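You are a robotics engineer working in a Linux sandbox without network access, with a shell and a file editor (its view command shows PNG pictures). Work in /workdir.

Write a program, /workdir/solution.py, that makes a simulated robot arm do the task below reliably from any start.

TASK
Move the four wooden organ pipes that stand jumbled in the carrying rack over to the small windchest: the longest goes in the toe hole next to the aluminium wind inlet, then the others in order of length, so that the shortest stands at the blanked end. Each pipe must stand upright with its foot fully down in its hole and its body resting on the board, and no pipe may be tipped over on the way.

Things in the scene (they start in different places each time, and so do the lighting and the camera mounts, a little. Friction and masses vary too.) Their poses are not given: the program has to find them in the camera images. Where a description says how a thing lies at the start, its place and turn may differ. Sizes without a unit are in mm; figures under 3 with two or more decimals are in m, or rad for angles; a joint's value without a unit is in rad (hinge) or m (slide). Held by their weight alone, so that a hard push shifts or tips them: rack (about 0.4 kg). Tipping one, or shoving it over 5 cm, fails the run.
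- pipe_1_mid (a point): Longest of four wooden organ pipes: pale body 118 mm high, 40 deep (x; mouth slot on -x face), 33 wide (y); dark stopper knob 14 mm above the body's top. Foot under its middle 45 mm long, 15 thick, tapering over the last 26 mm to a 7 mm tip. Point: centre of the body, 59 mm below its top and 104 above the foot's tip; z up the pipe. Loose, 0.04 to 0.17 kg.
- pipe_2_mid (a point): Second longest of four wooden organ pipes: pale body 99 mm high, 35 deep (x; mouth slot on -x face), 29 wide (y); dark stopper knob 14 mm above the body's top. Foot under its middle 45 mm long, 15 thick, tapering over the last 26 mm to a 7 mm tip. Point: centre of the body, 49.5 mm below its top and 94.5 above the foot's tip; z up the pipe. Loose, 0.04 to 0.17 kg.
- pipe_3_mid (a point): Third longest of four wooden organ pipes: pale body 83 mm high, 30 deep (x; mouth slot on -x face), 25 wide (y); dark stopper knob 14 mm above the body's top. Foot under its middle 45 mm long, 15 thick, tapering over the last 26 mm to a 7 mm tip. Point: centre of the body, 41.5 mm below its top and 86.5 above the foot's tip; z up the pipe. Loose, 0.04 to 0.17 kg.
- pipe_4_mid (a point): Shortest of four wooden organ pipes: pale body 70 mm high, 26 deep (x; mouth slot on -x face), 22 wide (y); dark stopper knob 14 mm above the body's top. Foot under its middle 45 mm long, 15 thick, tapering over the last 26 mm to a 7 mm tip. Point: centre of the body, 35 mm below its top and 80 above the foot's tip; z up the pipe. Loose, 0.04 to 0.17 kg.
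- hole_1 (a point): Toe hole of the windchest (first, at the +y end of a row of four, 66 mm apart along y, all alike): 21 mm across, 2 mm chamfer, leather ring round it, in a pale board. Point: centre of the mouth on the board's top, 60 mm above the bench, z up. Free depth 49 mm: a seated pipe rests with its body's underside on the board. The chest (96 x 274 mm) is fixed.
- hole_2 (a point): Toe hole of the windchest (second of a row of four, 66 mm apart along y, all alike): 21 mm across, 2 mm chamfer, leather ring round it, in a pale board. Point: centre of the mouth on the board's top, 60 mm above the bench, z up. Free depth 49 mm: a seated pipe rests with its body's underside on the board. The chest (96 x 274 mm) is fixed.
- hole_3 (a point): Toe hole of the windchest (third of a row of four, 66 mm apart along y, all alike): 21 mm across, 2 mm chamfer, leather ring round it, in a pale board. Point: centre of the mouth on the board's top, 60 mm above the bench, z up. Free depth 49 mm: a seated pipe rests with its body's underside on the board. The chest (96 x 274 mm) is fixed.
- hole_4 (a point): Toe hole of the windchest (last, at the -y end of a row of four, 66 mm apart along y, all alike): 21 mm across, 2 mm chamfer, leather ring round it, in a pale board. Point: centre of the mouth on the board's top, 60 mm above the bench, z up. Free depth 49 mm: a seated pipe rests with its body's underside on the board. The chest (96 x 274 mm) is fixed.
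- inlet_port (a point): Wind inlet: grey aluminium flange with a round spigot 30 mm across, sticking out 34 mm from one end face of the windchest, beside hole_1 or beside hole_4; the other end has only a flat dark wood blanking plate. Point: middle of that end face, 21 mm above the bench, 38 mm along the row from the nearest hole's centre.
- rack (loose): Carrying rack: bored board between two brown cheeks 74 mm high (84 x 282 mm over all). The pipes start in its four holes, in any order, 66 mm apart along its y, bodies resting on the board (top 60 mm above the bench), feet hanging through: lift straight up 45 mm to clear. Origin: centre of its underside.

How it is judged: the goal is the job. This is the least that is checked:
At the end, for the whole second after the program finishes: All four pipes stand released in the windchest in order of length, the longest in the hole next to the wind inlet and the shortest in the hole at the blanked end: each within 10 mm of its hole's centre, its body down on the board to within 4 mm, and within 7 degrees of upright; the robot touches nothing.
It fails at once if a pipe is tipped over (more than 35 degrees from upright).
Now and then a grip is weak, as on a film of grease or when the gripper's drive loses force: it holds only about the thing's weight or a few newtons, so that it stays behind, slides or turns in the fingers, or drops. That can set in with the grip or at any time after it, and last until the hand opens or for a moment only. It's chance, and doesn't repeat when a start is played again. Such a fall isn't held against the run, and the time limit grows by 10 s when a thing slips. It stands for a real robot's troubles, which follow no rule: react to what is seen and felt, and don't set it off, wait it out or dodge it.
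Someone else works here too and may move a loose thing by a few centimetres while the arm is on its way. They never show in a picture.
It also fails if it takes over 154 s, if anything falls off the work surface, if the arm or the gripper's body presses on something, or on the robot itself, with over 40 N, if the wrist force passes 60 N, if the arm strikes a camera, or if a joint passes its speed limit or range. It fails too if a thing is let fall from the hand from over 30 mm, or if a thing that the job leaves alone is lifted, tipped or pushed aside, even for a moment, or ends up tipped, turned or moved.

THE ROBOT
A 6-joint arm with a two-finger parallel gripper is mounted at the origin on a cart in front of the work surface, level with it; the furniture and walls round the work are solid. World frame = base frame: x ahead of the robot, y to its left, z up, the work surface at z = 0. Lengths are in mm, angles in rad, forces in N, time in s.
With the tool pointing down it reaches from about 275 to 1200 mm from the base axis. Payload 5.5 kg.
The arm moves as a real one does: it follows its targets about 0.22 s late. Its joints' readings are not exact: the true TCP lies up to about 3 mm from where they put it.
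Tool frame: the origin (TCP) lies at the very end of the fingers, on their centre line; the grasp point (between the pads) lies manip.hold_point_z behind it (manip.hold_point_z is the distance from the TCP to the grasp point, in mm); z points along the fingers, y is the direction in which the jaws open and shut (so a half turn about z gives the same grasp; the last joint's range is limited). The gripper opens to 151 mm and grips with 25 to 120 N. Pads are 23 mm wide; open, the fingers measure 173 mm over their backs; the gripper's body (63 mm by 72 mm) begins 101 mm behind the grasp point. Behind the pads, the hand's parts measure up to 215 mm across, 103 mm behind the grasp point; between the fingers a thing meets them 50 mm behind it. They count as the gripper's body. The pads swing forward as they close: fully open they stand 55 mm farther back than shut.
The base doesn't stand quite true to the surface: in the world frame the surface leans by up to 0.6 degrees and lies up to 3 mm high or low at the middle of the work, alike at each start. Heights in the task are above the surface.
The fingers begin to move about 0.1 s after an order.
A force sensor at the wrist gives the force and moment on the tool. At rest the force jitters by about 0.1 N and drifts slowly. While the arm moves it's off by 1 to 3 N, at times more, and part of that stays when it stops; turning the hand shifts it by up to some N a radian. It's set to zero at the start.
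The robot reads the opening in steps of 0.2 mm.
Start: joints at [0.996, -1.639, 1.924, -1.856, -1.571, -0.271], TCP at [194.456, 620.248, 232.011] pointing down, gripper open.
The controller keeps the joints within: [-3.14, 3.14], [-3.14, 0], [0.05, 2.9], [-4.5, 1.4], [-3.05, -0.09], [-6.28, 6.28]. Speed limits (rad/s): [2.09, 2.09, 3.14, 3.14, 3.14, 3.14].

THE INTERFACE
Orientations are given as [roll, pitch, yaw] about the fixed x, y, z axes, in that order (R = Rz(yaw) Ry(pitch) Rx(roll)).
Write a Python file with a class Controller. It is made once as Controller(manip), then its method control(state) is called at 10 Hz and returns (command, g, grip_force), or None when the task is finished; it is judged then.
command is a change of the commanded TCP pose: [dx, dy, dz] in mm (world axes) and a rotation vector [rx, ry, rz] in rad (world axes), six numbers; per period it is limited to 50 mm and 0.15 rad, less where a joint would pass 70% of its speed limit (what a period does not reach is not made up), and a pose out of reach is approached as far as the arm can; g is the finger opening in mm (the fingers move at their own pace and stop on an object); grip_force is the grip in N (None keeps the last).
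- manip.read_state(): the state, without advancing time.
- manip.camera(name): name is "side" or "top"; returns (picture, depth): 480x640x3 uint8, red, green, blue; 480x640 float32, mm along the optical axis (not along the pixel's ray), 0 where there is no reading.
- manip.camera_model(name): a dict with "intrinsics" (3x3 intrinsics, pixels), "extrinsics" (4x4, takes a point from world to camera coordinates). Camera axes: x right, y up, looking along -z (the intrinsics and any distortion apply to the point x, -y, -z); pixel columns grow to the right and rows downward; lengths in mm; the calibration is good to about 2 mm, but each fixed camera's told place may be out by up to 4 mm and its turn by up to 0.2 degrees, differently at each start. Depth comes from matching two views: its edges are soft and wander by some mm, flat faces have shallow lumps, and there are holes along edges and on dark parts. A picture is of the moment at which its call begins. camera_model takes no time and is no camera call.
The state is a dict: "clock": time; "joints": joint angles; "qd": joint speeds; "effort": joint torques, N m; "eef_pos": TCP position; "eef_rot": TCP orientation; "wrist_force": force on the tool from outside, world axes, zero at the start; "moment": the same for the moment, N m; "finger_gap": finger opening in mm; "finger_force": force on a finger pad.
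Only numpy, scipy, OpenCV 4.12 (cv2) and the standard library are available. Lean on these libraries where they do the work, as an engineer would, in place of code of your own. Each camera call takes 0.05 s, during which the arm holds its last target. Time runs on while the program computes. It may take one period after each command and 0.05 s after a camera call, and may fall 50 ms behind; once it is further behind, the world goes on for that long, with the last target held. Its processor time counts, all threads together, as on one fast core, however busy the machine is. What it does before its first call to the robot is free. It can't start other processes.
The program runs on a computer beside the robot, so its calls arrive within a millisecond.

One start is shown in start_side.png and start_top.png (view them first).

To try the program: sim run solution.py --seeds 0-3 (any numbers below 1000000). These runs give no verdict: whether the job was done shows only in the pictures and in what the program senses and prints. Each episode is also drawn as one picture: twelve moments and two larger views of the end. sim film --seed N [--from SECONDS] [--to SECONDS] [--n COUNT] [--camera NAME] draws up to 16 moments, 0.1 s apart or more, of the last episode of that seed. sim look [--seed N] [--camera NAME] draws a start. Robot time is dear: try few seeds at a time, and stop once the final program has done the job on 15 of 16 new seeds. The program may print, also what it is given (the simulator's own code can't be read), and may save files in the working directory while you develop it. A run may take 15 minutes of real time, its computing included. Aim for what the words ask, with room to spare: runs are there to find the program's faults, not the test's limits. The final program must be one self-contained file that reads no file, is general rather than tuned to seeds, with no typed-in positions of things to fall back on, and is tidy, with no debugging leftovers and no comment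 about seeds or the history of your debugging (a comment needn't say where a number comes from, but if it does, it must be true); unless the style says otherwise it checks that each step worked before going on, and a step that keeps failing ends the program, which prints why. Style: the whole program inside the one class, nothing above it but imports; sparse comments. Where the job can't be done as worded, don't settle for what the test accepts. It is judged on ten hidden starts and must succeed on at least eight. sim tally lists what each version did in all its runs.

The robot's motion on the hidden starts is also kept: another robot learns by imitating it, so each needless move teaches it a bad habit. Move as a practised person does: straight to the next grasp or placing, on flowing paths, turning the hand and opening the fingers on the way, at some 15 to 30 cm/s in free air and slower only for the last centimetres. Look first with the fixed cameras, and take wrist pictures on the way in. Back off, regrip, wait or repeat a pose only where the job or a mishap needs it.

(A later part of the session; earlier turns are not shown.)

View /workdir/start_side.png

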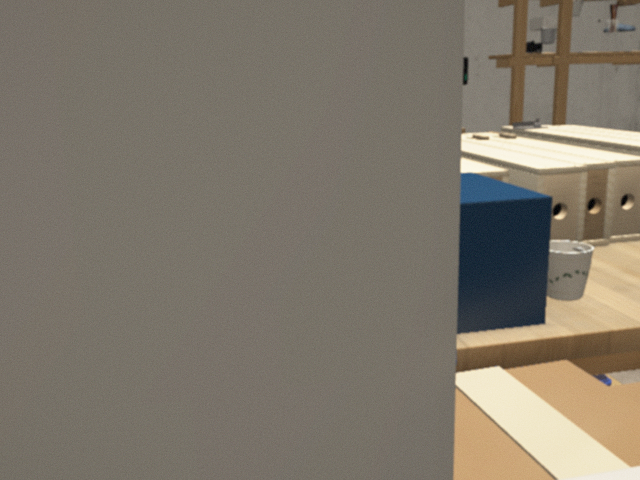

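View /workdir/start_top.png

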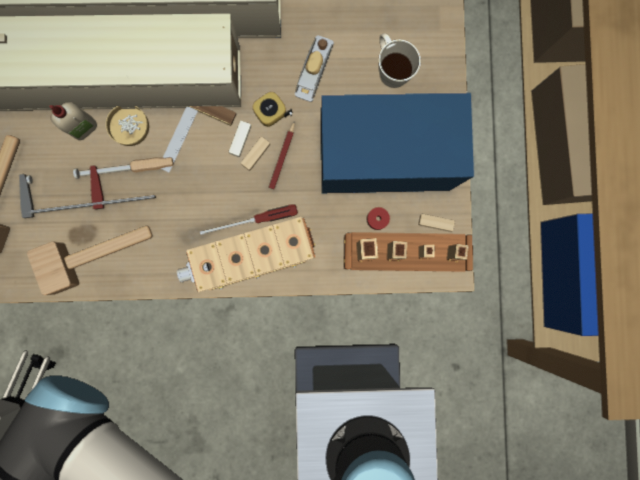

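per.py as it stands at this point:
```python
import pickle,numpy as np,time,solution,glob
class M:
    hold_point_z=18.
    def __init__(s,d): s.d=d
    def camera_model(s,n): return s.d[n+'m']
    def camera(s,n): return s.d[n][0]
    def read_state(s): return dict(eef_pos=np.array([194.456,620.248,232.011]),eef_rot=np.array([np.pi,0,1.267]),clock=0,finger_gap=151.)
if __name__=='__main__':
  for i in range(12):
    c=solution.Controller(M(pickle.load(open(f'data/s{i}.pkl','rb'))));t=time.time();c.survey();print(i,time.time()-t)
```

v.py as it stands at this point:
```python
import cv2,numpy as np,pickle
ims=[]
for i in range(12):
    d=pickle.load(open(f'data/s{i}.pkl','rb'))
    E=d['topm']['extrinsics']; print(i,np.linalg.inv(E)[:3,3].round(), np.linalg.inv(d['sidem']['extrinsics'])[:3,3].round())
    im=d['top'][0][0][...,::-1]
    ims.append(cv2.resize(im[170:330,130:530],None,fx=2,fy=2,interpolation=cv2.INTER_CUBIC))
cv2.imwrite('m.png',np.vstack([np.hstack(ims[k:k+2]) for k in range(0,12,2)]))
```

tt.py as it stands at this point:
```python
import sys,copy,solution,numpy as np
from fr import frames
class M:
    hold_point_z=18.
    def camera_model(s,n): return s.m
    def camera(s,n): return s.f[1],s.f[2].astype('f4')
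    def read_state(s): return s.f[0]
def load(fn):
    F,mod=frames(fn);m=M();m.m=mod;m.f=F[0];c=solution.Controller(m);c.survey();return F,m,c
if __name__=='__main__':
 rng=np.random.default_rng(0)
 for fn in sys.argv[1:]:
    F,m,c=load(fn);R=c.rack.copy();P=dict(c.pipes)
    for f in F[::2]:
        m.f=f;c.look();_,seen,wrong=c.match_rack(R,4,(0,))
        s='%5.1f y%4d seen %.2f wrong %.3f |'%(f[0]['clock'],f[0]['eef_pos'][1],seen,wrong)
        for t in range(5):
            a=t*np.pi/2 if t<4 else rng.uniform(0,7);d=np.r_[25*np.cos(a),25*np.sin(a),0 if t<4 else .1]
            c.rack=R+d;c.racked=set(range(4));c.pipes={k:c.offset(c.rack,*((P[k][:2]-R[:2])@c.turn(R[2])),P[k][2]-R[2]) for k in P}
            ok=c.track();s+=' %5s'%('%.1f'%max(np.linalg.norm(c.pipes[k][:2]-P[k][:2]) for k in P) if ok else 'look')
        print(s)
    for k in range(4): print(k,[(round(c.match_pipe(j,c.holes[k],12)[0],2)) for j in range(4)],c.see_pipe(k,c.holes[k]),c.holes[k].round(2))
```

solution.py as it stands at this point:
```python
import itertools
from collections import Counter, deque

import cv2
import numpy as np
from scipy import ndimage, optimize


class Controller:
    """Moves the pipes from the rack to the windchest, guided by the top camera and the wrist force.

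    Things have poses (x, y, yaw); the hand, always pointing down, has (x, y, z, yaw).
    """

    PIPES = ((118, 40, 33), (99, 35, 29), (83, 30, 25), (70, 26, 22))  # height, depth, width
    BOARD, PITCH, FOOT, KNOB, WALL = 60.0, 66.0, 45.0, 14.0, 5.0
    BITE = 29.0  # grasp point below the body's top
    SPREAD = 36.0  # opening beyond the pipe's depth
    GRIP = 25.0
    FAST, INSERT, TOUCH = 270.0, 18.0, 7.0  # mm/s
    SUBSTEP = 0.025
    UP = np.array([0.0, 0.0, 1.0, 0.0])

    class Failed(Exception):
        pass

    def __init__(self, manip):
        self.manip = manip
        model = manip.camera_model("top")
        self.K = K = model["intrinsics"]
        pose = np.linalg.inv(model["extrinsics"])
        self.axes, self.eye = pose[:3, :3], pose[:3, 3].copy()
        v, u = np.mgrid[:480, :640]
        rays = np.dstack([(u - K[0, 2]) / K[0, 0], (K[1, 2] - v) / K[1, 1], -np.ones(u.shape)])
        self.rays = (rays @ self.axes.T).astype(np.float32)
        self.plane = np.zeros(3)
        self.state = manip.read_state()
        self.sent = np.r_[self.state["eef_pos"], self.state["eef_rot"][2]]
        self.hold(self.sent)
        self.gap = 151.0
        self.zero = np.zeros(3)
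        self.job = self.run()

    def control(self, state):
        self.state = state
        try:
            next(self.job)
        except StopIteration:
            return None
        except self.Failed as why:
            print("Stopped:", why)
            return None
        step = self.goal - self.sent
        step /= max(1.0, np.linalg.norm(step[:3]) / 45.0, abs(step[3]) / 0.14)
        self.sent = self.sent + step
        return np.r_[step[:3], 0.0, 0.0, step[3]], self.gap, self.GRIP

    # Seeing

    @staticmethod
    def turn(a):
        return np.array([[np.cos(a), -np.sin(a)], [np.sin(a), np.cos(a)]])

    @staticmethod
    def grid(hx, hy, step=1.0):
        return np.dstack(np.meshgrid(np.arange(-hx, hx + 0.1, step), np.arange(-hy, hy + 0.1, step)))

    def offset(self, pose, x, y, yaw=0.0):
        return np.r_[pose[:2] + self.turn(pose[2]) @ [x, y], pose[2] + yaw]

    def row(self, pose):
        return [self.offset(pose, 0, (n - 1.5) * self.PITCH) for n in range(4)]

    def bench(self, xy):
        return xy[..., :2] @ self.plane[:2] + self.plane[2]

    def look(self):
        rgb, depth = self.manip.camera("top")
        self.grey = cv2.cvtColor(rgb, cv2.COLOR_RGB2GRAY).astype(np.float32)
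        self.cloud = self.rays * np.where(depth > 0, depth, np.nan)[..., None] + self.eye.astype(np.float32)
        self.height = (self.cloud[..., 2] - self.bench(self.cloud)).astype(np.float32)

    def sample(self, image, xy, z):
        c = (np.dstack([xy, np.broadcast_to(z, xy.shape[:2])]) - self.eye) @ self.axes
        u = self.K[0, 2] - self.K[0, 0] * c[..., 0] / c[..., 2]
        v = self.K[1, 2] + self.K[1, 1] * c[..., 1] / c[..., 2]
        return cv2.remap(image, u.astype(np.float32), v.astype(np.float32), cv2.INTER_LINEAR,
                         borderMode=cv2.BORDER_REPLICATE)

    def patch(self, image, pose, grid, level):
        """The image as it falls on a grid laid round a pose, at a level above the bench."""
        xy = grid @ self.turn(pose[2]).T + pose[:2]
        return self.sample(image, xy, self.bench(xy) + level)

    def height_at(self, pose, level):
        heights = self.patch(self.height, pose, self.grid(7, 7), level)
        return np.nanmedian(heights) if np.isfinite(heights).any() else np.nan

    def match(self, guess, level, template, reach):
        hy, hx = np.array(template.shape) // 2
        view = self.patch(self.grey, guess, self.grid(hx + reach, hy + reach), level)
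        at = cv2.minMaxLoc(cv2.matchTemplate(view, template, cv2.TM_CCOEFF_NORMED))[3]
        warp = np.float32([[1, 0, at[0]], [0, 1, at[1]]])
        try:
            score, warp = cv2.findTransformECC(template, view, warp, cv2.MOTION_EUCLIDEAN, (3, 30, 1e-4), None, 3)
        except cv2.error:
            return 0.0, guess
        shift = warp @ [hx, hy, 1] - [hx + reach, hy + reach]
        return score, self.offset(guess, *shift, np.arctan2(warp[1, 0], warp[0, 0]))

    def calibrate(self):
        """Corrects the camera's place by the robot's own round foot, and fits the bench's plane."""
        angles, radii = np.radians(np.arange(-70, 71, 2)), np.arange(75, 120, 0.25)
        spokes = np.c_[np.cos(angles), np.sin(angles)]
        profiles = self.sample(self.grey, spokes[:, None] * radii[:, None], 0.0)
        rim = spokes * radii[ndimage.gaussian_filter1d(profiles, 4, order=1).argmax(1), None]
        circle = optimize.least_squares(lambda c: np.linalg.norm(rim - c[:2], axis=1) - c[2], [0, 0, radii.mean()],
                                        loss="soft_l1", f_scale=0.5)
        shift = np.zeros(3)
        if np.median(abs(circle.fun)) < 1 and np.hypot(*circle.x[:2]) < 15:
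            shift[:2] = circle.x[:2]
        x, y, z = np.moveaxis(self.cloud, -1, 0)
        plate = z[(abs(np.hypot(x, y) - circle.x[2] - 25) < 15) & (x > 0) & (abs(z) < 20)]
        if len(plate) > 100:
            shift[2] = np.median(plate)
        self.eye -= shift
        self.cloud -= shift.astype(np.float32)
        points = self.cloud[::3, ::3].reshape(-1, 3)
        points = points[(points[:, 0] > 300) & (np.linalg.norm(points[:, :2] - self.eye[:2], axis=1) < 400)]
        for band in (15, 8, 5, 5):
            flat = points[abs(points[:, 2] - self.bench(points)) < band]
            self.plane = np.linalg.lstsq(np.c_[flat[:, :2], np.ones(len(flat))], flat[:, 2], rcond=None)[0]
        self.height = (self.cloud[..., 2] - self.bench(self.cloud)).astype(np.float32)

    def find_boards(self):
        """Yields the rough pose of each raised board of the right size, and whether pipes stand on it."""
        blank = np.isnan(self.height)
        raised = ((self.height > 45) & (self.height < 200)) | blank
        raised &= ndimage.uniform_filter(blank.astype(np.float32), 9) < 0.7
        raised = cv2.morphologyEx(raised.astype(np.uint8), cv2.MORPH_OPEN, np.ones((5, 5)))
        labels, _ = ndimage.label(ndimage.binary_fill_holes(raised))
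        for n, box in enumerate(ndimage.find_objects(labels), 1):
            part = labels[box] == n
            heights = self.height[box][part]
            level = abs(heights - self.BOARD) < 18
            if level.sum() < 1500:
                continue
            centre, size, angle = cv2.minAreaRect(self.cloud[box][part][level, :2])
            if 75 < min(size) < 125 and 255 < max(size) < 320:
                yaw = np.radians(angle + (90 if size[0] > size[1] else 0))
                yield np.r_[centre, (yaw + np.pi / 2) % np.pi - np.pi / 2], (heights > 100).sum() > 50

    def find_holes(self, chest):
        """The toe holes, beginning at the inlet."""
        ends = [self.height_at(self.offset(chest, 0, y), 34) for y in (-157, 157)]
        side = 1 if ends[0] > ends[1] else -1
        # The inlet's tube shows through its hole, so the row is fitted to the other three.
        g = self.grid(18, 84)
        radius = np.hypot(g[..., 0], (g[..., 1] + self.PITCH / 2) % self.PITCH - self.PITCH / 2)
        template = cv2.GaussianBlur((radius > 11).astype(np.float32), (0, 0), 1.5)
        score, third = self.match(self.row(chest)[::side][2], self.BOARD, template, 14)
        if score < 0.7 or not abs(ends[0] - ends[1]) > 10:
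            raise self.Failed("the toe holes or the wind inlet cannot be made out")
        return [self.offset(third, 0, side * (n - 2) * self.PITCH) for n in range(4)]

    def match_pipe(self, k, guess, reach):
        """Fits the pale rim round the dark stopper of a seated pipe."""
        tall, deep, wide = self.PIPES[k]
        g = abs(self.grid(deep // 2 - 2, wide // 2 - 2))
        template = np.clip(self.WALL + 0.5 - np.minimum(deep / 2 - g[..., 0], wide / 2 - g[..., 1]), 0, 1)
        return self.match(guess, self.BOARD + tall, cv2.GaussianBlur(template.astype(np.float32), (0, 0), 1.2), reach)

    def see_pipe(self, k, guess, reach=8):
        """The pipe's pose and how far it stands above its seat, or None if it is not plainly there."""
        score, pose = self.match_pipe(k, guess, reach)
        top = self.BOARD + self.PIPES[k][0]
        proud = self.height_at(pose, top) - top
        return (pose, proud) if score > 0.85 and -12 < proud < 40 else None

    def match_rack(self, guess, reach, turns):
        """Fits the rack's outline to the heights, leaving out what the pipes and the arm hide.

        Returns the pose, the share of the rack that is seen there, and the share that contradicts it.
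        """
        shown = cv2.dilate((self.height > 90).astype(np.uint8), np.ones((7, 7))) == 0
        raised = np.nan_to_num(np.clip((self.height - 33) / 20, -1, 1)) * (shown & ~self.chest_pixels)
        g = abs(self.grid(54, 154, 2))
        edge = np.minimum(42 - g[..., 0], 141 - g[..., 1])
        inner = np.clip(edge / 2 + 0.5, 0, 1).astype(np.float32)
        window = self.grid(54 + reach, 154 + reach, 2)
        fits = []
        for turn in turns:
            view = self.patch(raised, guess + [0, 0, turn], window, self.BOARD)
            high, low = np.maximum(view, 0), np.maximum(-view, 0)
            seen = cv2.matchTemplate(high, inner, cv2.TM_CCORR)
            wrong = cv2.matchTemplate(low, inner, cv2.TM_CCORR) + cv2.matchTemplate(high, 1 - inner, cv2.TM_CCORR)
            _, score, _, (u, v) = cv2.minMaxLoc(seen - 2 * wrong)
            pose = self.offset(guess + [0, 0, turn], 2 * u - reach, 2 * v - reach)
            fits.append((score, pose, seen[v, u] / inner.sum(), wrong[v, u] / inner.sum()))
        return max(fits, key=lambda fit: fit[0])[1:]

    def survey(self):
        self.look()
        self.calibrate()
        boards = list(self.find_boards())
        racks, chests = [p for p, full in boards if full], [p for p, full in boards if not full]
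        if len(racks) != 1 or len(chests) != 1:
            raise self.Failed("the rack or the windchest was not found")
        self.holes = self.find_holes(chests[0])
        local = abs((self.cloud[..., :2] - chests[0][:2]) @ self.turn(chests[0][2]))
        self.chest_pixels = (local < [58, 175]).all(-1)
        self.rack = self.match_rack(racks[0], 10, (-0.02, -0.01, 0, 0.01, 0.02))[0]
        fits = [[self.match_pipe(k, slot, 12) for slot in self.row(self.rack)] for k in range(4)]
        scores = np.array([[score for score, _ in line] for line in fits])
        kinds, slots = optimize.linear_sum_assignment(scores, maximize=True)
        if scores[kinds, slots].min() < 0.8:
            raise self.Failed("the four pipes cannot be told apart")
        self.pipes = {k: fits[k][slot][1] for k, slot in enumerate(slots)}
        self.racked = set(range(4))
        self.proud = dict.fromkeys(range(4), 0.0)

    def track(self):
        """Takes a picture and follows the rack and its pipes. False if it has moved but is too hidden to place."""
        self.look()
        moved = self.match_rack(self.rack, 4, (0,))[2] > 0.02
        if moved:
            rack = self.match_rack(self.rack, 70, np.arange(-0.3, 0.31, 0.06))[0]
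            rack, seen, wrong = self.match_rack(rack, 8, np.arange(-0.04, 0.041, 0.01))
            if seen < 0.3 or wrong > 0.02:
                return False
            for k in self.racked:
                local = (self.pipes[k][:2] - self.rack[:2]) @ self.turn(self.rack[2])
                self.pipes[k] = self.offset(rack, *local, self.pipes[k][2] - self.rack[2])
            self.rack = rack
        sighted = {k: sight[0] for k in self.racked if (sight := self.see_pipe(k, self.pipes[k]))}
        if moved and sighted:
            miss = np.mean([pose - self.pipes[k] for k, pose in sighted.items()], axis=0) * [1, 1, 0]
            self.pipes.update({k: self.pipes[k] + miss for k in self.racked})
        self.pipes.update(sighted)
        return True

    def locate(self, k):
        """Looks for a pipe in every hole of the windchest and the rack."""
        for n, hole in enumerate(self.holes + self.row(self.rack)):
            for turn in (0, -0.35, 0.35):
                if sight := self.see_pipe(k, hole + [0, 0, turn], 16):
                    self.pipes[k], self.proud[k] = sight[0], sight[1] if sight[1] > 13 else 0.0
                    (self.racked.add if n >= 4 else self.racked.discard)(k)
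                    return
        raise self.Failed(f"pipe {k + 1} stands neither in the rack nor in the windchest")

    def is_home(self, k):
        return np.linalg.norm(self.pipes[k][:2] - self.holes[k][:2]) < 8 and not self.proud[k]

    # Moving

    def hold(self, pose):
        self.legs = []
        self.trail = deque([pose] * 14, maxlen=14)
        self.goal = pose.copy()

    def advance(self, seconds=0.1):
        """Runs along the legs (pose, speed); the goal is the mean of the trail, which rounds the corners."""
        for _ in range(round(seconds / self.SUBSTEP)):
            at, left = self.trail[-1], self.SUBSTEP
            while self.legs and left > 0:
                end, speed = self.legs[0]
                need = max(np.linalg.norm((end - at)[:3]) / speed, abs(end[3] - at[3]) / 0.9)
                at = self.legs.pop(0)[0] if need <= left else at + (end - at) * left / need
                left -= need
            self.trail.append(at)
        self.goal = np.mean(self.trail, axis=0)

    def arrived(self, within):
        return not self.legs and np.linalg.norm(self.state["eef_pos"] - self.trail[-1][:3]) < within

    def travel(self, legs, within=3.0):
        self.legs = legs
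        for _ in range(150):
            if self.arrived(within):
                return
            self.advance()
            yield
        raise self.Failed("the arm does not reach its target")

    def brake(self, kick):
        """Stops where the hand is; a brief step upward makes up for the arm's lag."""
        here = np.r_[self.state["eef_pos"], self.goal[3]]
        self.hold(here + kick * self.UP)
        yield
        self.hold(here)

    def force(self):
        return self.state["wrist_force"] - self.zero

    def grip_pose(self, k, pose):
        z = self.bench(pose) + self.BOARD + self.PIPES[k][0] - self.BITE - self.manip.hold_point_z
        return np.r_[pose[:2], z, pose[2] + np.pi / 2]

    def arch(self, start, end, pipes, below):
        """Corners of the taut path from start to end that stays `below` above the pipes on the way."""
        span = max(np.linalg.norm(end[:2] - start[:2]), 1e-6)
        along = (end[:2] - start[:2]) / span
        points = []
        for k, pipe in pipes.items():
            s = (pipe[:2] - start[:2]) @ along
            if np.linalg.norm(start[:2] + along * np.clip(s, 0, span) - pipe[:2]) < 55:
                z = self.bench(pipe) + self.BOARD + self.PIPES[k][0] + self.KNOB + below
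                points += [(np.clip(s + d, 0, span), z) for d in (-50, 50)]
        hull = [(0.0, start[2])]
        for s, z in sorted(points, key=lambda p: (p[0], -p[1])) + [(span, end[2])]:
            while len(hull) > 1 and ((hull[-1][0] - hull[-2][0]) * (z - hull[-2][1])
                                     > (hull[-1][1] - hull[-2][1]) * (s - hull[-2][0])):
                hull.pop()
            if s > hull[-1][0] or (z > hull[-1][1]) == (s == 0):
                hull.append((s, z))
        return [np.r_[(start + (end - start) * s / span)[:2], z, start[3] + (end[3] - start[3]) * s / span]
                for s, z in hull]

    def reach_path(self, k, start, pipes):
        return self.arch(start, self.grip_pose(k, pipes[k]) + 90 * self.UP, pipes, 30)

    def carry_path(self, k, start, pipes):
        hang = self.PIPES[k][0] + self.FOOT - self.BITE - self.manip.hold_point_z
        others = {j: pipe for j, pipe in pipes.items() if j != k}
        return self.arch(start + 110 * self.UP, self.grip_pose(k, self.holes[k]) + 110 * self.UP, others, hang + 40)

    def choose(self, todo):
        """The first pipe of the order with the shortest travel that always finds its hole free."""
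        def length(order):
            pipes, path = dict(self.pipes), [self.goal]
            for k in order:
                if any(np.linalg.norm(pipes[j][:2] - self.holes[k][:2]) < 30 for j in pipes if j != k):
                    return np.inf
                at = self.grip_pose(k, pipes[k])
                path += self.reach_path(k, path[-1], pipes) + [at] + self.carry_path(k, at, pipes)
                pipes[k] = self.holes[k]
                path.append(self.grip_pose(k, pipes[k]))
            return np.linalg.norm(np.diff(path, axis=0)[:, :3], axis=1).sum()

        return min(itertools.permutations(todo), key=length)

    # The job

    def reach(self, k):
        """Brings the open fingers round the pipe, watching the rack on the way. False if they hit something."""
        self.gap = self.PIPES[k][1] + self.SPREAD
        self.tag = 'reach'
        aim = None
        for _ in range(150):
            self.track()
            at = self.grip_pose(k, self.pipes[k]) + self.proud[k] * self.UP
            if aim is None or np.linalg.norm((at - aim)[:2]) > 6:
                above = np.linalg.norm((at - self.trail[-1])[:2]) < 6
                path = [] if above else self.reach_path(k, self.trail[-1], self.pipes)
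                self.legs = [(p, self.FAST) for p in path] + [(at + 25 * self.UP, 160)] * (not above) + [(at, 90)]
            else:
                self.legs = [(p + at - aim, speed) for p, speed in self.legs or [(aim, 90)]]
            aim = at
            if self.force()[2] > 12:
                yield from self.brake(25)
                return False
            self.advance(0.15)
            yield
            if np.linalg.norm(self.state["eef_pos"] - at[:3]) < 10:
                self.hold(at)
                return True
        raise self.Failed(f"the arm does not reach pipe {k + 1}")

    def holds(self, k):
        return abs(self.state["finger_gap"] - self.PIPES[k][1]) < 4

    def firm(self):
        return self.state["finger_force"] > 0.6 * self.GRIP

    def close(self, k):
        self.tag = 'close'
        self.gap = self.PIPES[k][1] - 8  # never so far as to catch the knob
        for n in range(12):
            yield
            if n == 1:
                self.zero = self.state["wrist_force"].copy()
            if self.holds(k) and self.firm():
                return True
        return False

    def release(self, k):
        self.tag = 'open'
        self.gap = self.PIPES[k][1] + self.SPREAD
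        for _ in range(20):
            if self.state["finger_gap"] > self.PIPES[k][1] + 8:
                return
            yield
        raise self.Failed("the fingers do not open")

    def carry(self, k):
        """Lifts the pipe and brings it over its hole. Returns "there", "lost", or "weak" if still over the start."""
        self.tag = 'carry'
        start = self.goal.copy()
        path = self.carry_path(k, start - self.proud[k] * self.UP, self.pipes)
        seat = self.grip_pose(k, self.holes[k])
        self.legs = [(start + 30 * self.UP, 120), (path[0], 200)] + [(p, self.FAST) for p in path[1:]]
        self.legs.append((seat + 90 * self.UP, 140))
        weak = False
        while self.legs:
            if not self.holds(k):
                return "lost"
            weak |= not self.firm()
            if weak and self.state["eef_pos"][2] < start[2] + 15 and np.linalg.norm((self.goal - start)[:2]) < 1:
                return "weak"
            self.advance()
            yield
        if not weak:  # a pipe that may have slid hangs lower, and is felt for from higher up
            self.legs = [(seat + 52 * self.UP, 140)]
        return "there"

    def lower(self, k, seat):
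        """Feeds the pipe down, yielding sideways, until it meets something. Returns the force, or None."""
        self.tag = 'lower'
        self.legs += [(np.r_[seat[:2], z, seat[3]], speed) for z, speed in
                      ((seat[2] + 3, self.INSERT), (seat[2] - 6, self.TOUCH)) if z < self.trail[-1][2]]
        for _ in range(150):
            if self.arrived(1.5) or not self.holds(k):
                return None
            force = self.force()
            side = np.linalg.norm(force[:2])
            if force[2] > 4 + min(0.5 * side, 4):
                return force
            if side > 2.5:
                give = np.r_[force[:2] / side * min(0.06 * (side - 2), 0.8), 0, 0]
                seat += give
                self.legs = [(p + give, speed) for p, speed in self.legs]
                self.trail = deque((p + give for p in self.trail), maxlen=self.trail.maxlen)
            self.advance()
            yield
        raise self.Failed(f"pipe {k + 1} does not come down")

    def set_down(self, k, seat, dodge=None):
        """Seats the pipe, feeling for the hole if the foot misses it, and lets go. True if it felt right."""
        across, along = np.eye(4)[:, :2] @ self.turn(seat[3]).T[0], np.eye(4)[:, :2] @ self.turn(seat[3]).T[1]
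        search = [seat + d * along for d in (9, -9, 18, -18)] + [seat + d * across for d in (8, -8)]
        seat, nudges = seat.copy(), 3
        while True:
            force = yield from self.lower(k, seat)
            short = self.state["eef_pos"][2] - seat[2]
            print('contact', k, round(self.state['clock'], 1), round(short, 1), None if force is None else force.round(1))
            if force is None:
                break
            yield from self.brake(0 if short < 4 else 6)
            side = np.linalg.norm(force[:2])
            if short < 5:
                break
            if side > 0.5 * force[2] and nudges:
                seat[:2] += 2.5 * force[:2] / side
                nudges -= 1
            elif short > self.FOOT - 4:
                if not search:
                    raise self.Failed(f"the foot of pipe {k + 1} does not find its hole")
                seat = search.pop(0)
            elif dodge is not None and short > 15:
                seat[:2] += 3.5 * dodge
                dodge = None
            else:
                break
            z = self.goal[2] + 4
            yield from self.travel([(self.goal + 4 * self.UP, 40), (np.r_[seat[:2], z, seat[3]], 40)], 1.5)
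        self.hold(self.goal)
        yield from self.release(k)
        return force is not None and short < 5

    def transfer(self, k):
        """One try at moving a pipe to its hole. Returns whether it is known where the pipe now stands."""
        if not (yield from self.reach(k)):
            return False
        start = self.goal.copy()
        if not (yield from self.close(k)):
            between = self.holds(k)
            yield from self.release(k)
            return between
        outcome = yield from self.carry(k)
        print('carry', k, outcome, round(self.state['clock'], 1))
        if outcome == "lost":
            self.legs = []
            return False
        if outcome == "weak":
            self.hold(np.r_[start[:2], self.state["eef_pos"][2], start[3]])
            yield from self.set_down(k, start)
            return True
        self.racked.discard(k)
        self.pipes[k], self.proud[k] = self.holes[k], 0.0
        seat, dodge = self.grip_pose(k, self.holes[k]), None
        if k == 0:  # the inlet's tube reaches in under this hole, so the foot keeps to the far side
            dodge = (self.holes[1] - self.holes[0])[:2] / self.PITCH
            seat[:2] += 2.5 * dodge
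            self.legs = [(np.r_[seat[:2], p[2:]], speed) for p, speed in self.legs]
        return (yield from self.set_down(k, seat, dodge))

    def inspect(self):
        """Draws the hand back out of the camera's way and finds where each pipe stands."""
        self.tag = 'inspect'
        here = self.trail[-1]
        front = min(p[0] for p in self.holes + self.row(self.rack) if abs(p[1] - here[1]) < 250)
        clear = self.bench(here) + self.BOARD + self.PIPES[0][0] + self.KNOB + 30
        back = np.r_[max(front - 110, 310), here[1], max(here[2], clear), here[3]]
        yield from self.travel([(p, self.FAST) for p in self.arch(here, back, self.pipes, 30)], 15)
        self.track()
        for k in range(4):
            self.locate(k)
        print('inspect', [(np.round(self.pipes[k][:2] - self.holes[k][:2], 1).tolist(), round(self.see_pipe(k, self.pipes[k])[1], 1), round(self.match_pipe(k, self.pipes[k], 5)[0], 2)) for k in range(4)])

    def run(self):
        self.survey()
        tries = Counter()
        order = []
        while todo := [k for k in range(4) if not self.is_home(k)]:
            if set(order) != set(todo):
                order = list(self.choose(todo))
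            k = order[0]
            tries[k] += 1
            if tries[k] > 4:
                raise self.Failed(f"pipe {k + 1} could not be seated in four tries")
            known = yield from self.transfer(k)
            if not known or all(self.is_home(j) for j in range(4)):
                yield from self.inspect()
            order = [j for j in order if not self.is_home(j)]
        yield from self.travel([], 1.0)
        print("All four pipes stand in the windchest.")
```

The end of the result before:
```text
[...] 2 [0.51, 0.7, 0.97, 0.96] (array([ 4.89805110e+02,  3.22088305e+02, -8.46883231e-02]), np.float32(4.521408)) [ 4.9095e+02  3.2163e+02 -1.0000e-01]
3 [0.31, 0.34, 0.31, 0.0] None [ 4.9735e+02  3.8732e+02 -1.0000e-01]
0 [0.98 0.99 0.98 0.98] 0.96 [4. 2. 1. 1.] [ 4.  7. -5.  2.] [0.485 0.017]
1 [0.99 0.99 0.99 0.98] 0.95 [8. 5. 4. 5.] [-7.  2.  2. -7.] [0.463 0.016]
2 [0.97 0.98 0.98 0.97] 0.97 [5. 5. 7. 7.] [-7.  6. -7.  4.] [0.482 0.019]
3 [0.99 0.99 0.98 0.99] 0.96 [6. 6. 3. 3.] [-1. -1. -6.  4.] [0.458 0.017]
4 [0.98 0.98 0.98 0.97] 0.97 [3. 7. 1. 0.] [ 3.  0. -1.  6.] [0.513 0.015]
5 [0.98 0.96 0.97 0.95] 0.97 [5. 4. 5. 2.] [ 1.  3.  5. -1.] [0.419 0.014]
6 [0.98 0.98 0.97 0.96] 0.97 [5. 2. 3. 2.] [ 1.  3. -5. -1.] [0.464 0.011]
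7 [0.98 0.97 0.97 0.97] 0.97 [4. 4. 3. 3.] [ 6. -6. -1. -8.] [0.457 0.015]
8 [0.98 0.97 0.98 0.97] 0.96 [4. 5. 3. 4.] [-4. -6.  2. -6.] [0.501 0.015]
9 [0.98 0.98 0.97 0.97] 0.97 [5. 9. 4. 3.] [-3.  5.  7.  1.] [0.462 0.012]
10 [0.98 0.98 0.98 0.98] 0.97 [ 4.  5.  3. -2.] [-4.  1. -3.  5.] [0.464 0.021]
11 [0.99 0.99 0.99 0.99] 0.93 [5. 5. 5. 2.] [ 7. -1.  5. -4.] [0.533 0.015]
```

```bash
cd /workdir; python3 - <<'E'
s=open('solution.py').read()
a=s.index("        shown = cv2.dilate");b=s.index("    def survey(")
s=s[:a]+'''        hidden = cv2.dilate((self.height > 215).astype(np.uint8), np.ones((7, 7)))
        hidden |= cv2.dilate((self.height > 90).astype(np.uint8), np.ones((3, 3)))
        raised = np.nan_to_num(np.clip((self.height - 33) / 20, -1, 1)) * ((hidden == 0) & ~self.chest_pixels)
        g = abs(self.grid(60, 160, 2))
        edge = np.minimum(42 - g[..., 0], 141 - g[..., 1])
        inner = np.clip(edge / 2 + 0.5, 0, 1).astype(np.float32)
        window = self.grid(60 + reach, 160 + reach, 2)
        fits = []
        for turn in turns:
            view = self.patch(raised, guess + [0, 0, turn], window, self.BOARD)
            agree = (cv2.matchTemplate(np.maximum(view, 0), 2 * inner - 1, cv2.TM_CCORR)
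                     + cv2.matchTemplate(np.minimum(view, 0), 2 * inner, cv2.TM_CCORR))
            _, score, _, (u, v) = cv2.minMaxLoc(agree)
            fits.append((score, self.offset(guess + [0, 0, turn], 2 * u - reach, 2 * v - reach)))
        pose = max(fits, key=lambda fit: fit[0])[1]
        view = self.patch(raised, pose, self.grid(60, 160, 2), self.BOARD)
        wrong = (view[edge > 4] < -0.5).sum() + (view[edge < -5] > 0.5).sum()
        return pose, (view[edge > 0] > 0.5).mean(), wrong / inner.sum()

'''+s[b:]
s=s.replace('''        g = abs(self.grid(deep // 2 - 2, wide // 2 - 2))
        template = np.clip(self.WALL + 0.5 - np.minimum(deep / 2 - g[..., 0], wide / 2 - g[..., 1]), 0, 1)
''','''        g = abs(self.grid(deep // 2 + 1, wide // 2 + 1))
        inside = np.minimum(deep / 2 - g[..., 0], wide / 2 - g[..., 1]) + 0.5
        template = 0.6 + 0.4 * np.clip(inside, 0, 1) - np.clip(inside - self.WALL, 0, 1)
''').replace("self.match_rack(self.rack, 4, (0,))[2] > 0.02","self.match_rack(self.rack, 2, (0,))[2] > 0.012").replace("seen < 0.3 or wrong > 0.02","seen < 0.1 or wrong > 0.012")
open('solution.py','w').write(s)
E
sed -i 's/match_rack(R,4/match_rack(R,2/' tt.py
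python3 tt.py runs/r17992209778.pkl runs/r17992209733.pkl
cat > t2.py <<'E'
from per import *
np.set_printoptions(suppress=True,linewidth=200)
for i in range(12):
    c=solution.Controller(M(pickle.load(open(f'data/s{i}.pkl','rb'))));c.survey()
    S=np.array([[c.match_pipe(j,c.pipes[k],12)[0] for j in range(4)] for k in range(4)])
    print(i,np.diag(S).round(2),(S-np.eye(4)*9).max().round(2),np.round([c.see_pipe(k,c.pipes[k])[1] for k in range(4)]),np.round([np.degrees(c.pipes[k][2]-c.rack[2]) for k in range(4)]),np.round(c.match_rack(c.rack,2,(0,))[1:],3))
E
python3 t2.py
```

```text
  0.0 y 620 seen 0.62 wrong 0.000 |   0.0   0.0   0.0   0.0   0.0
  0.3 y 619 seen 0.64 wrong 0.000 |   0.0   0.0   0.0   0.0   0.0
  0.6 y 596 seen 0.63 wrong 0.000 |   0.0   0.0   0.0   0.0   0.0
  0.9 y 532 seen 0.62 wrong 0.000 |   0.0   0.0   0.0   0.0   0.0
  1.2 y 458 seen 0.61 wrong 0.000 |   0.0   0.0   0.0   0.0   0.0
  1.5 y 383 seen 0.64 wrong 0.000 |   0.0   0.0   0.0   0.0   0.0
  1.8 y 308 seen 0.62 wrong 0.000 |   0.0   0.0   0.0   0.0   0.0
  2.1 y 233 seen 0.63 wrong 0.000 |   0.0   0.0   0.0   0.0   0.0
  2.4 y 158 seen 0.64 wrong 0.000 |   0.0   0.0   0.0   0.0   0.0
  2.7 y  85 seen 0.42 wrong 0.000 |   1.3   1.3   1.3   1.3   1.3
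  3.0 y  46 seen 0.24 wrong 0.001 |   0.0   1.7   0.0   1.7   0.0
  3.3 y  40 seen 0.24 wrong 0.000 |   1.7   3.3   1.7   3.3   1.7
 10.3 y 298 seen 0.63 wrong 0.008 |   0.0   0.0   0.0   0.0   0.0
 10.6 y 298 seen 0.62 wrong 0.008 |   0.0   0.0   0.0   0.0   0.0
 10.9 y 294 seen 0.60 wrong 0.010 |   0.0   0.0   0.0   0.0   0.0
 11.2 y 252 seen 0.42 wrong 0.000 |   0.0   0.0   0.0   0.0   0.0
 11.5 y 179 seen 0.18 wrong 0.000 |   0.0   1.7   0.0   1.7   1.7
 11.8 y 102 seen 0.36 wrong 0.003 |   0.0   0.0   0.0   0.0   0.0
 12.1 y  24 seen 0.20 wrong 0.000 |   1.7   0.0   1.7   0.0   1.7
 12.4 y -53 seen 0.32 wrong 0.007 |   1.0   1.4   1.0   1.4   2.3
 12.7 y-124 seen 0.57 wrong 0.008 |   1.0   0.0   1.0   0.0   0.0
 13.0 y-155 seen 0.61 wrong 0.009 |   0.0   0.0   0.0   0.0   0.0
 13.3 y-158 seen 0.62 wrong 0.008 |   1.0   0.0   1.0   1.0   1.0
 21.1 y 234 seen 0.44 wrong 0.008 |   1.0   1.0   1.0   1.0   2.0
 21.4 y 234 seen 0.43 wrong 0.007 |   1.0   2.0   1.0   2.0   1.0
 21.7 y 230 seen 0.42 wrong 0.007 |   1.0   0.0   1.0   0.0   1.0
 22.0 y 189 seen 0.28 wrong 0.009 |   0.0   1.3   0.0   1.3   0.0
 22.3 y 116 seen 0.48 wrong 0.014 |  look  look  look  look  look
 22.6 y  40 seen 0.33 wrong 0.006 |   0.0   1.3   0.0   1.3   1.3
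 22.9 y -35 seen 0.26 wrong 0.009 |   3.0   4.2   3.0   4.1   3.1
 23.2 y -83 seen 0.45 wrong 0.009 |   1.4   0.0   1.3   0.0   1.3
 23.5 y -91 seen 0.47 wrong 0.009 |   1.4   0.0   1.4   0.0   1.4
 30.5 y 172 seen 0.39 wrong 0.014 |  look  look  look  look  look
 30.8 y 172 seen 0.39 wrong 0.013 |  look  look  look  look  look
 31.1 y 168 seen 0.36 wrong 0.007 |   2.3   1.4   2.2   1.4   1.4
 31.4 y 129 seen 0.57 wrong 0.021 |  look  look  look  look  look
 31.7 y  62 seen 0.53 wrong 0.015 |  look  look  look  look  look
 32.0 y   0 seen 0.27 wrong 0.008 |   3.0   1.4   3.0   1.4   3.1
 32.3 y -21 seen 0.31 wrong 0.007 |   2.0   1.4   2.0   1.4   1.7
 32.6 y -23 seen 0.34 wrong 0.009 |   2.0   3.2   2.0   3.1   1.6
0 [0.94, 0.89, 0.62, 0.49] (array([ 5.18352780e+02,  1.71564036e+02, -2.76922290e-01]), np.float32(5.778763)) [ 5.1628e+02  1.7072e+02 -2.7000e-01]
1 [0.64, 0.94, 0.87, 0.62] (array([ 5.35306487e+02,  2.34686848e+02, -2.63031048e-01]), np.float32(5.7401733)) [ 5.3361e+02  2.3440e+02 -2.7000e-01]
2 [0.47, 0.63, 0.92, 0.88] (array([ 5.52893007e+02,  2.98656615e+02, -2.73879417e-01]), np.float32(1.8032837)) [ 5.5093e+02  2.9809e+02 -2.7000e-01]
3 [0.44, 0.49, 0.88, 0.78] None [ 5.6826e+02  3.6178e+02 -2.7000e-01]
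  0.0 y 620 seen 0.63 wrong 0.000 |   0.0   0.0   0.0   0.0   0.0
  0.3 y 619 seen 0.63 wrong 0.000 |   0.0   0.0   0.0   0.0   0.0
  0.6 y 597 seen 0.63 wrong 0.000 |   0.0   0.0   0.0   0.0   0.0
  0.9 y 534 seen 0.63 wrong 0.000 |   0.0   0.0   0.0   0.0   0.0
  1.2 y 462 seen 0.64 wrong 0.000 |   0.0   0.0   0.0   0.0   0.0
  1.5 y 389 seen 0.64 wrong 0.000 |   0.0   0.0   0.0   0.0   0.0
  1.8 y 316 seen 0.61 wrong 0.000 |   0.0   0.0   0.0   0.0   0.0
  2.1 y 243 seen 0.64 wrong 0.000 |   0.0   0.0   0.0   0.0   0.0
  2.4 y 170 seen 0.63 wrong 0.000 |   0.0   0.0   0.0   0.0   0.0
  2.7 y  97 seen 0.53 wrong 0.000 |   0.2   0.2   0.2   0.2   0.2
  3.0 y  42 seen 0.37 wrong 0.001 |   0.0   1.7   1.7   1.7   1.7
  3.3 y  29 seen 0.34 wrong 0.000 |   1.7   3.3   1.7   3.3   3.3
  9.9 y 321 seen 0.70 wrong 0.008 |   0.0   0.0   0.0   0.0   0.0
 10.2 y 321 seen 0.67 wrong 0.008 |   1.3   1.3   1.3   1.3   1.3
 10.5 y 317 seen 0.68 wrong 0.009 |   1.3   0.0   0.0   0.0   1.3
 10.8 y 272 seen 0.67 wrong 0.009 |   1.3   1.3   1.3   1.3   1.3
 11.1 y 197 seen 0.66 wrong 0.008 |   1.3   0.0   0.0   0.0   0.0
 11.4 y 117 seen 0.66 wrong 0.007 |   0.0   0.0   0.0   0.0   0.0
 11.7 y  37 seen 0.34 wrong 0.000 |   5.0   3.3   3.4   3.3   3.4
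 12.0 y -41 seen 0.29 wrong 0.008 |   1.8   1.1   1.1   1.8   2.2
 12.3 y -92 seen 0.38 wrong 0.009 |   1.3   2.6   0.0   2.6   2.6
 12.6 y-102 seen 0.41 wrong 0.010 |   1.3   0.0   0.0   0.0   0.0
 21.9 y 256 seen 0.76 wrong 0.017 |  look  look  look  look  look
0 [0.56, 0.76, 0.96, 0.9] None [ 4.7815e+02  1.9025e+02 -1.0000e-01]
1 [0.68, 0.95, 0.89, 0.63] (array([ 4.83487309e+02,  2.56377809e+02, -7.48395133e-02]), np.float32(3.951706)) [ 4.8455e+02  2.5594e+02 -1.0000e-01]
2 [0.53, 0.61, 0.93, 0.9] (array([ 4.90108021e+02,  3.22612875e+02, -1.02212180e-01]), np.float32(4.4626007)) [ 4.9095e+02  3.2163e+02 -1.0000e-01]
3 [0.39, 0.37, 0.33, 0.79] None [ 4.9735e+02  3.8732e+02 -1.0000e-01]
0 [0.95 0.95 0.94 0.94] 0.91 [4. 2. 1. 1.] [ 3.  7. -6.  3.] [0.629 0.   ]
1 [0.97 0.96 0.94 0.92] 0.89 [8. 5. 4. 5.] [-6.  2.  1. -5.] [0.621 0.   ]
2 [0.92 0.92 0.9  0.86] 0.92 [5. 5. 7. 7.] [-7.  6. -7.  2.] [0.64 0.  ]
3 [0.97 0.98 0.94 0.93] 0.9 [6. 6. 3. 3.] [-1. -2. -5.  5.] [0.622 0.   ]
4 [0.94 0.93 0.92 0.87] 0.93 [3. 7. 1. 0.] [ 3.  1. -1.  6.] [0.66 0.  ]
5 [0.95 0.92 0.92 0.85] 0.92 [5. 4. 5. 2.] [1. 3. 6. 1.] [0.59 0.  ]
6 [0.94 0.94 0.93 0.88] 0.92 [5. 2. 3. 2.] [ 1.  3. -5. -2.] [0.628 0.   ]
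7 [0.96 0.92 0.92 0.88] 0.92 [4. 4. 2. 3.] [ 6. -6.  1. -7.] [0.617 0.   ]
Traceback (most recent call last):
  File "/workdir/t2.py", line 6, in <module>
    print(i,np.diag(S).round(2),(S-np.eye(4)*9).max().round(2),np.round([c.see_pipe(k,c.pipes[k])[1] for k in range(4)]),np.round([np.degrees(c.pipes[k][2]-c.rack[2]) for k in range(4)]),np.round(c.match_rack(c.rack,2,(0,))[1:],3))
                                                                         ~~~~~~~~~~~~~~~~~~~~~~~~^^^
TypeError: 'NoneType' object is not subscriptable
```

```bash
cd /workdir; cat > t3.py <<'E'
from per import *
import cv2
np.set_printoptions(suppress=True,linewidth=220)
acc=[[] for k in range(4)]
for i in range(12):
    c=solution.Controller(M(pickle.load(open(f'data/s{i}.pkl','rb'))));c.survey()
    for k in range(4): acc[k].append(c.patch(c.grey,c.pipes[k],c.grid(25,25),60+c.PIPES[k][0]))
for k in range(4):
    a=np.mean(acc[k],0);a=(a+a[::-1]+a[:,::-1]+a[::-1,::-1])/4
    print(c.PIPES[k]);print(a[25,25:].round().astype(int));print(a[25:,25].round().astype(int))
E
python3 t3.py
```

```text
(118, 40, 33)
[ 61  61  60  58  57  57  59  60  62  62  63  64  70  82 102 128 151 166 167 156 136 117 107 104 105 106]
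[ 61  61  60  58  58  58  59  61  64  74  91 115 140 158 166 161 147 128 112 103 100 100 101 102 103 104]
(99, 35, 29)
[ 60  60  59  57  57  57  58  60  62  65  74  91 115 140 159 167 163 148 128 113 107 107 108 108 108 110]
[ 60  59  59  58  58  58  63  73  91 116 140 158 167 162 148 129 112 103 100 100 101 102 103 105 105 107]
(83, 30, 25)
[ 60  59  59  57  56  57  59  67  81 104 130 150 163 163 152 135 120 111 107 107 108 109 109 110 111 112]
[ 60  59  59  59  62  71  88 113 138 156 165 160 146 127 109 100  97  96  97  97  98  99 100 101 102 104]
(70, 26, 22)
[ 60  60  59  58  59  67  81 104 131 153 164 167 154 137 122 111 108 108 109 109 110 110 111 111 111 111]
[ 60  60  61  65  77  96 121 145 160 164 155 139 120 103  94  91  92  94  96  98 100 101 103 104 106 108]
```

```bash
cd /workdir; python3 - <<'E'
s=open('solution.py').read()
a=s.index("    def match_pipe(");b=s.index("    def match_rack(")
s=s[:a]+'''    def match_pipe(self, k, guess, reach, racked=True):
        """Fits the pale rim round a pipe's dark stopper. Returns the score, the pose and the height above its seat."""
        tall, deep, wide = self.PIPES[k]
        g = abs(self.grid(deep // 2 + 3, wide // 2 + 3))
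        inside = np.minimum(deep / 2 - g[..., 0], wide / 2 - g[..., 1]) + 0.5
        board = 0.4 if racked else 0.7
        template = board + (1 - board) * np.clip(inside, 0, 1) - np.clip(inside - self.WALL, 0, 1)
        top = self.BOARD + tall
        score, pose = self.match(guess, top, cv2.GaussianBlur(template.astype(np.float32), (0, 0), 1.7), reach)
        proud = self.height_at(pose, top) - top - self.KNOB / 3  # the depth blurs the knob into the top
        return (score if -14 < proud < 40 else 0.0), pose, proud

'''+s[b:]
s=s.replace('''        raised = np.nan_to_num''','''        raised = np.nan_to_num''')
s=s.replace('''        inner = np.clip(edge / 2 + 0.5, 0, 1).astype(np.float32)
''','''        inner = np.clip(edge / 2 + 0.5, 0, 1).astype(np.float32)
        solid = (g[..., 0] > 18) | (g[..., 1] > 117)  # not the row of holes
''').replace("cv2.matchTemplate(np.minimum(view, 0), 2 * inner, cv2.TM_CCORR)","cv2.matchTemplate(np.minimum(view, 0), 2 * inner * solid, cv2.TM_CCORR)").replace("view[edge > 4] <","view[solid & (edge > 4)] <")
a=s.index("        fits = [[self.match_pipe(k, slot, 12)");b=s.index("    def track(")
s=s[:a]+'''        self.locate()

    def locate(self):
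        """Finds which hole of the rack or the windchest each pipe stands in."""
        holes = self.row(self.rack) + self.holes
        taken = [n for n, hole in enumerate(holes) if self.height_at(hole, 2 * self.BOARD) > 100]
        if len(taken) < 4:
            raise self.Failed("a pipe stands neither in the rack nor in the windchest")
        fits = [[self.match_pipe(k, holes[n], 14, n < 4) for n in taken] for k in range(4)]
        scores = np.array([[score - abs(proud) / 200 for score, _, proud in line] for line in fits])
        self.pipes, self.proud, self.racked = {}, {}, set()
        for k, column in enumerate(optimize.linear_sum_assignment(scores, maximize=True)[1]):
            score, self.pipes[k], proud = fits[k][column]
            print('  pipe', k, taken[column], round(score, 2), round(proud), (self.pipes[k] - holes[taken[column]]).round(1))
            if score < 0.65:
                raise self.Failed(f"pipe {k + 1} cannot be made out")
            self.proud[k] = proud if proud > 10 else 0.0
            if taken[column] < 4:
                self.racked.add(k)

'''+s[b:]
a=s.index("    def locate(self, k)");b=s.index("    def is_home(")
s=s[:a]+s[b:]
s=s.replace('''        sighted = {k: sight[0] for k in self.racked if (sight := self.see_pipe(k, self.pipes[k]))}
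''','''        fits = {k: self.match_pipe(k, self.pipes[k], 8) for k in self.racked}
        sighted = {k: pose for k, (score, pose, proud) in fits.items() if score > 0.9 and abs(proud) < 10}
''').replace("seen < 0.1 or","seen < 0.2 or")
s=s.replace('''            self.track()
            at = self''','''            if not self.track():
                print('unsure', self.state['clock'])
                yield from self.brake(0)
                return False
            at = self''')
a=s.index("        self.track()\n        for k in range(4)");b=s.index("    def run(")
s=s[:a]+'''        if not self.track():
            raise self.Failed("the rack cannot be found again")
        self.locate()

'''+s[b:]
s=s.replace("            self.rack = rack\n","            print('MOVED', self.state['clock'], (rack - self.rack).round(2), seen, wrong)\n            self.rack = rack\n").replace("0.6 * self.GRIP","0.85 * self.GRIP")
open('solution.py','w').write(s)
s=open('tt.py').read()
s=s[:s.index("    for k in range(4): print")]+"    c.rack=R;c.locate()\n"
s=s.replace("ok=c.track();","\n            with contextlib.redirect_stdout(io.StringIO()): ok=c.track()\n            ").replace("import sys","import sys,io,contextlib")
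open('tt.py','w').write(s)
E
python3 tt.py runs/r17992209778.pkl runs/r17992209733.pkl | awk '{ if ($0 ~ /pipe/ || $0 ~ /look/ || $0 !~ /wrong 0.00[0-3]/) print}'; python3 per.py
```

```text
  pipe 0 1 0.99 1 [ 1.2 -1.3 -0. ]
  pipe 1 0 0.99 2 [-0.6 -2.1 -0. ]
  pipe 2 3 0.97 -2 [-0.3 -0.6 -0.1]
  pipe 3 2 0.97 -2 [-0.6  1.   0.1]
 11.5 y 179 seen 0.18 wrong 0.000 |  look  look  look  look  look
 12.1 y  24 seen 0.20 wrong 0.000 |   1.7  look   1.7  look  look
  pipe 0 4 0.88 1 [ 2.5  1.3 -0. ]
  pipe 1 5 0.88 1 [ 2.1  0.7 -0. ]
  pipe 2 1 0.0 410 [0. 0. 0.]
  pipe 0 0 0.97 0 [ 1.7 -1.1  0.1]
  pipe 1 3 0.97 -3 [-1.3 -2.4  0.1]
  pipe 2 1 0.97 -4 [ 0.5 -0.8 -0.1]
  pipe 3 2 0.97 -4 [-1.3 -1.   0.1]
0 0.07306194305419922
  pipe 0 3 0.98 3 [-0.1 -1.6 -0.1]
  pipe 1 1 0.98 0 [-0.7  0.4  0. ]
  pipe 2 0 0.97 -1 [-0.1 -0.4  0. ]
  pipe 3 2 0.96 1 [-1.5 -0.1 -0.1]
1 0.06852269172668457
  pipe 0 1 0.92 1 [ 1.8 -0.4 -0.1]
  pipe 1 0 0.95 0 [ 2.1 -1.1  0.1]
  pipe 2 2 0.92 2 [ 3.  -0.  -0.1]
  pipe 3 3 0.88 3 [1.7 1.  0. ]
2 0.06303238868713379
  pipe 0 1 0.99 1 [ 1.2 -1.3 -0. ]
  pipe 1 0 0.99 2 [-0.6 -2.1 -0. ]
  pipe 2 3 0.97 -1 [-0.3 -0.6 -0.1]
  pipe 3 2 0.97 -2 [-0.6  1.   0.1]
3 0.07189536094665527
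  pipe 0 1 0.95 -2 [-0.6 -0.8  0. ]
  pipe 1 3 0.96 2 [ 0.9 -1.9  0. ]
  pipe 2 2 0.94 -3 [ 0.6 -0.2 -0. ]
  pipe 3 0 0.91 -5 [-1.4 -0.   0.1]
4 0.07391357421875
  pipe 0 2 0.97 0 [-2.5 -2.4  0. ]
  pipe 1 1 0.95 -1 [-0.5 -4.7  0. ]
  pipe 2 3 0.95 1 [-2.7 -2.3  0.1]
  pipe 3 0 0.92 -3 [-1.8 -2.8  0. ]
5 0.07207584381103516
  pipe 0 2 0.95 1 [-1.3 -2.1  0. ]
  pipe 1 1 0.95 -3 [-0.8 -2.3  0.1]
  pipe 2 3 0.96 -2 [-0.   0.3 -0.1]
  pipe 3 0 0.91 -3 [-1.3 -0.3 -0. ]
6 0.07282352447509766
  pipe 0 0 0.94 -1 [-0.3 -1.3  0.1]
  pipe 1 3 0.94 -1 [-0.4 -0.3 -0.1]
  pipe 2 1 0.94 -2 [-1.2 -1.2  0. ]
  pipe 3 2 0.93 -1 [-1.5 -1.1 -0.1]
7 0.07107090950012207
  pipe 0 2 0.94 -1 [-0.2 -1.8 -0.1]
  pipe 1 1 0.92 0 [ 0.7 -2.  -0.1]
  pipe 2 3 0.92 -2 [ 1.9 -1.9  0. ]
  pipe 3 0 0.9 -1 [ 0.4 -1.7 -0.1]
8 0.07409524917602539
  pipe 0 1 0.95 1 [ 0.4 -1.3 -0.1]
  pipe 1 2 0.96 4 [-0.8 -0.2  0.1]
  pipe 2 0 0.95 -1 [-1.3 -2.8  0.1]
  pipe 3 3 0.9 -2 [-1.2 -1.8  0. ]
9 0.06862330436706543
  pipe 0 3 0.97 -1 [ 0.4 -3.7 -0.1]
  pipe 1 0 0.96 1 [-0.1 -3.   0. ]
  pipe 2 1 0.95 -2 [-1.2 -2.9 -0. ]
  pipe 3 2 0.94 -7 [ 0.4 -2.6  0.1]
10 0.06384062767028809
  pipe 0 0 0.97 0 [-1.2 -2.8  0.1]
  pipe 1 3 0.98 0 [-2.7 -0.9 -0. ]
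  pipe 2 1 0.97 0 [-0.7 -3.1  0.1]
  pipe 3 2 0.97 -2 [-2.9 -1.5 -0.1]
11 0.0705404281616211
Traceback (most recent call last):
  File "/workdir/tt.py", line 24, in <module>
    c.rack=R;c.locate()
             ~~~~~~~~^^
  File "/workdir/solution.py", line 229, in locate
    raise self.Failed(f"pipe {k + 1} cannot be made out")
solution.Controller.Failed: pipe 3 cannot be made out
```

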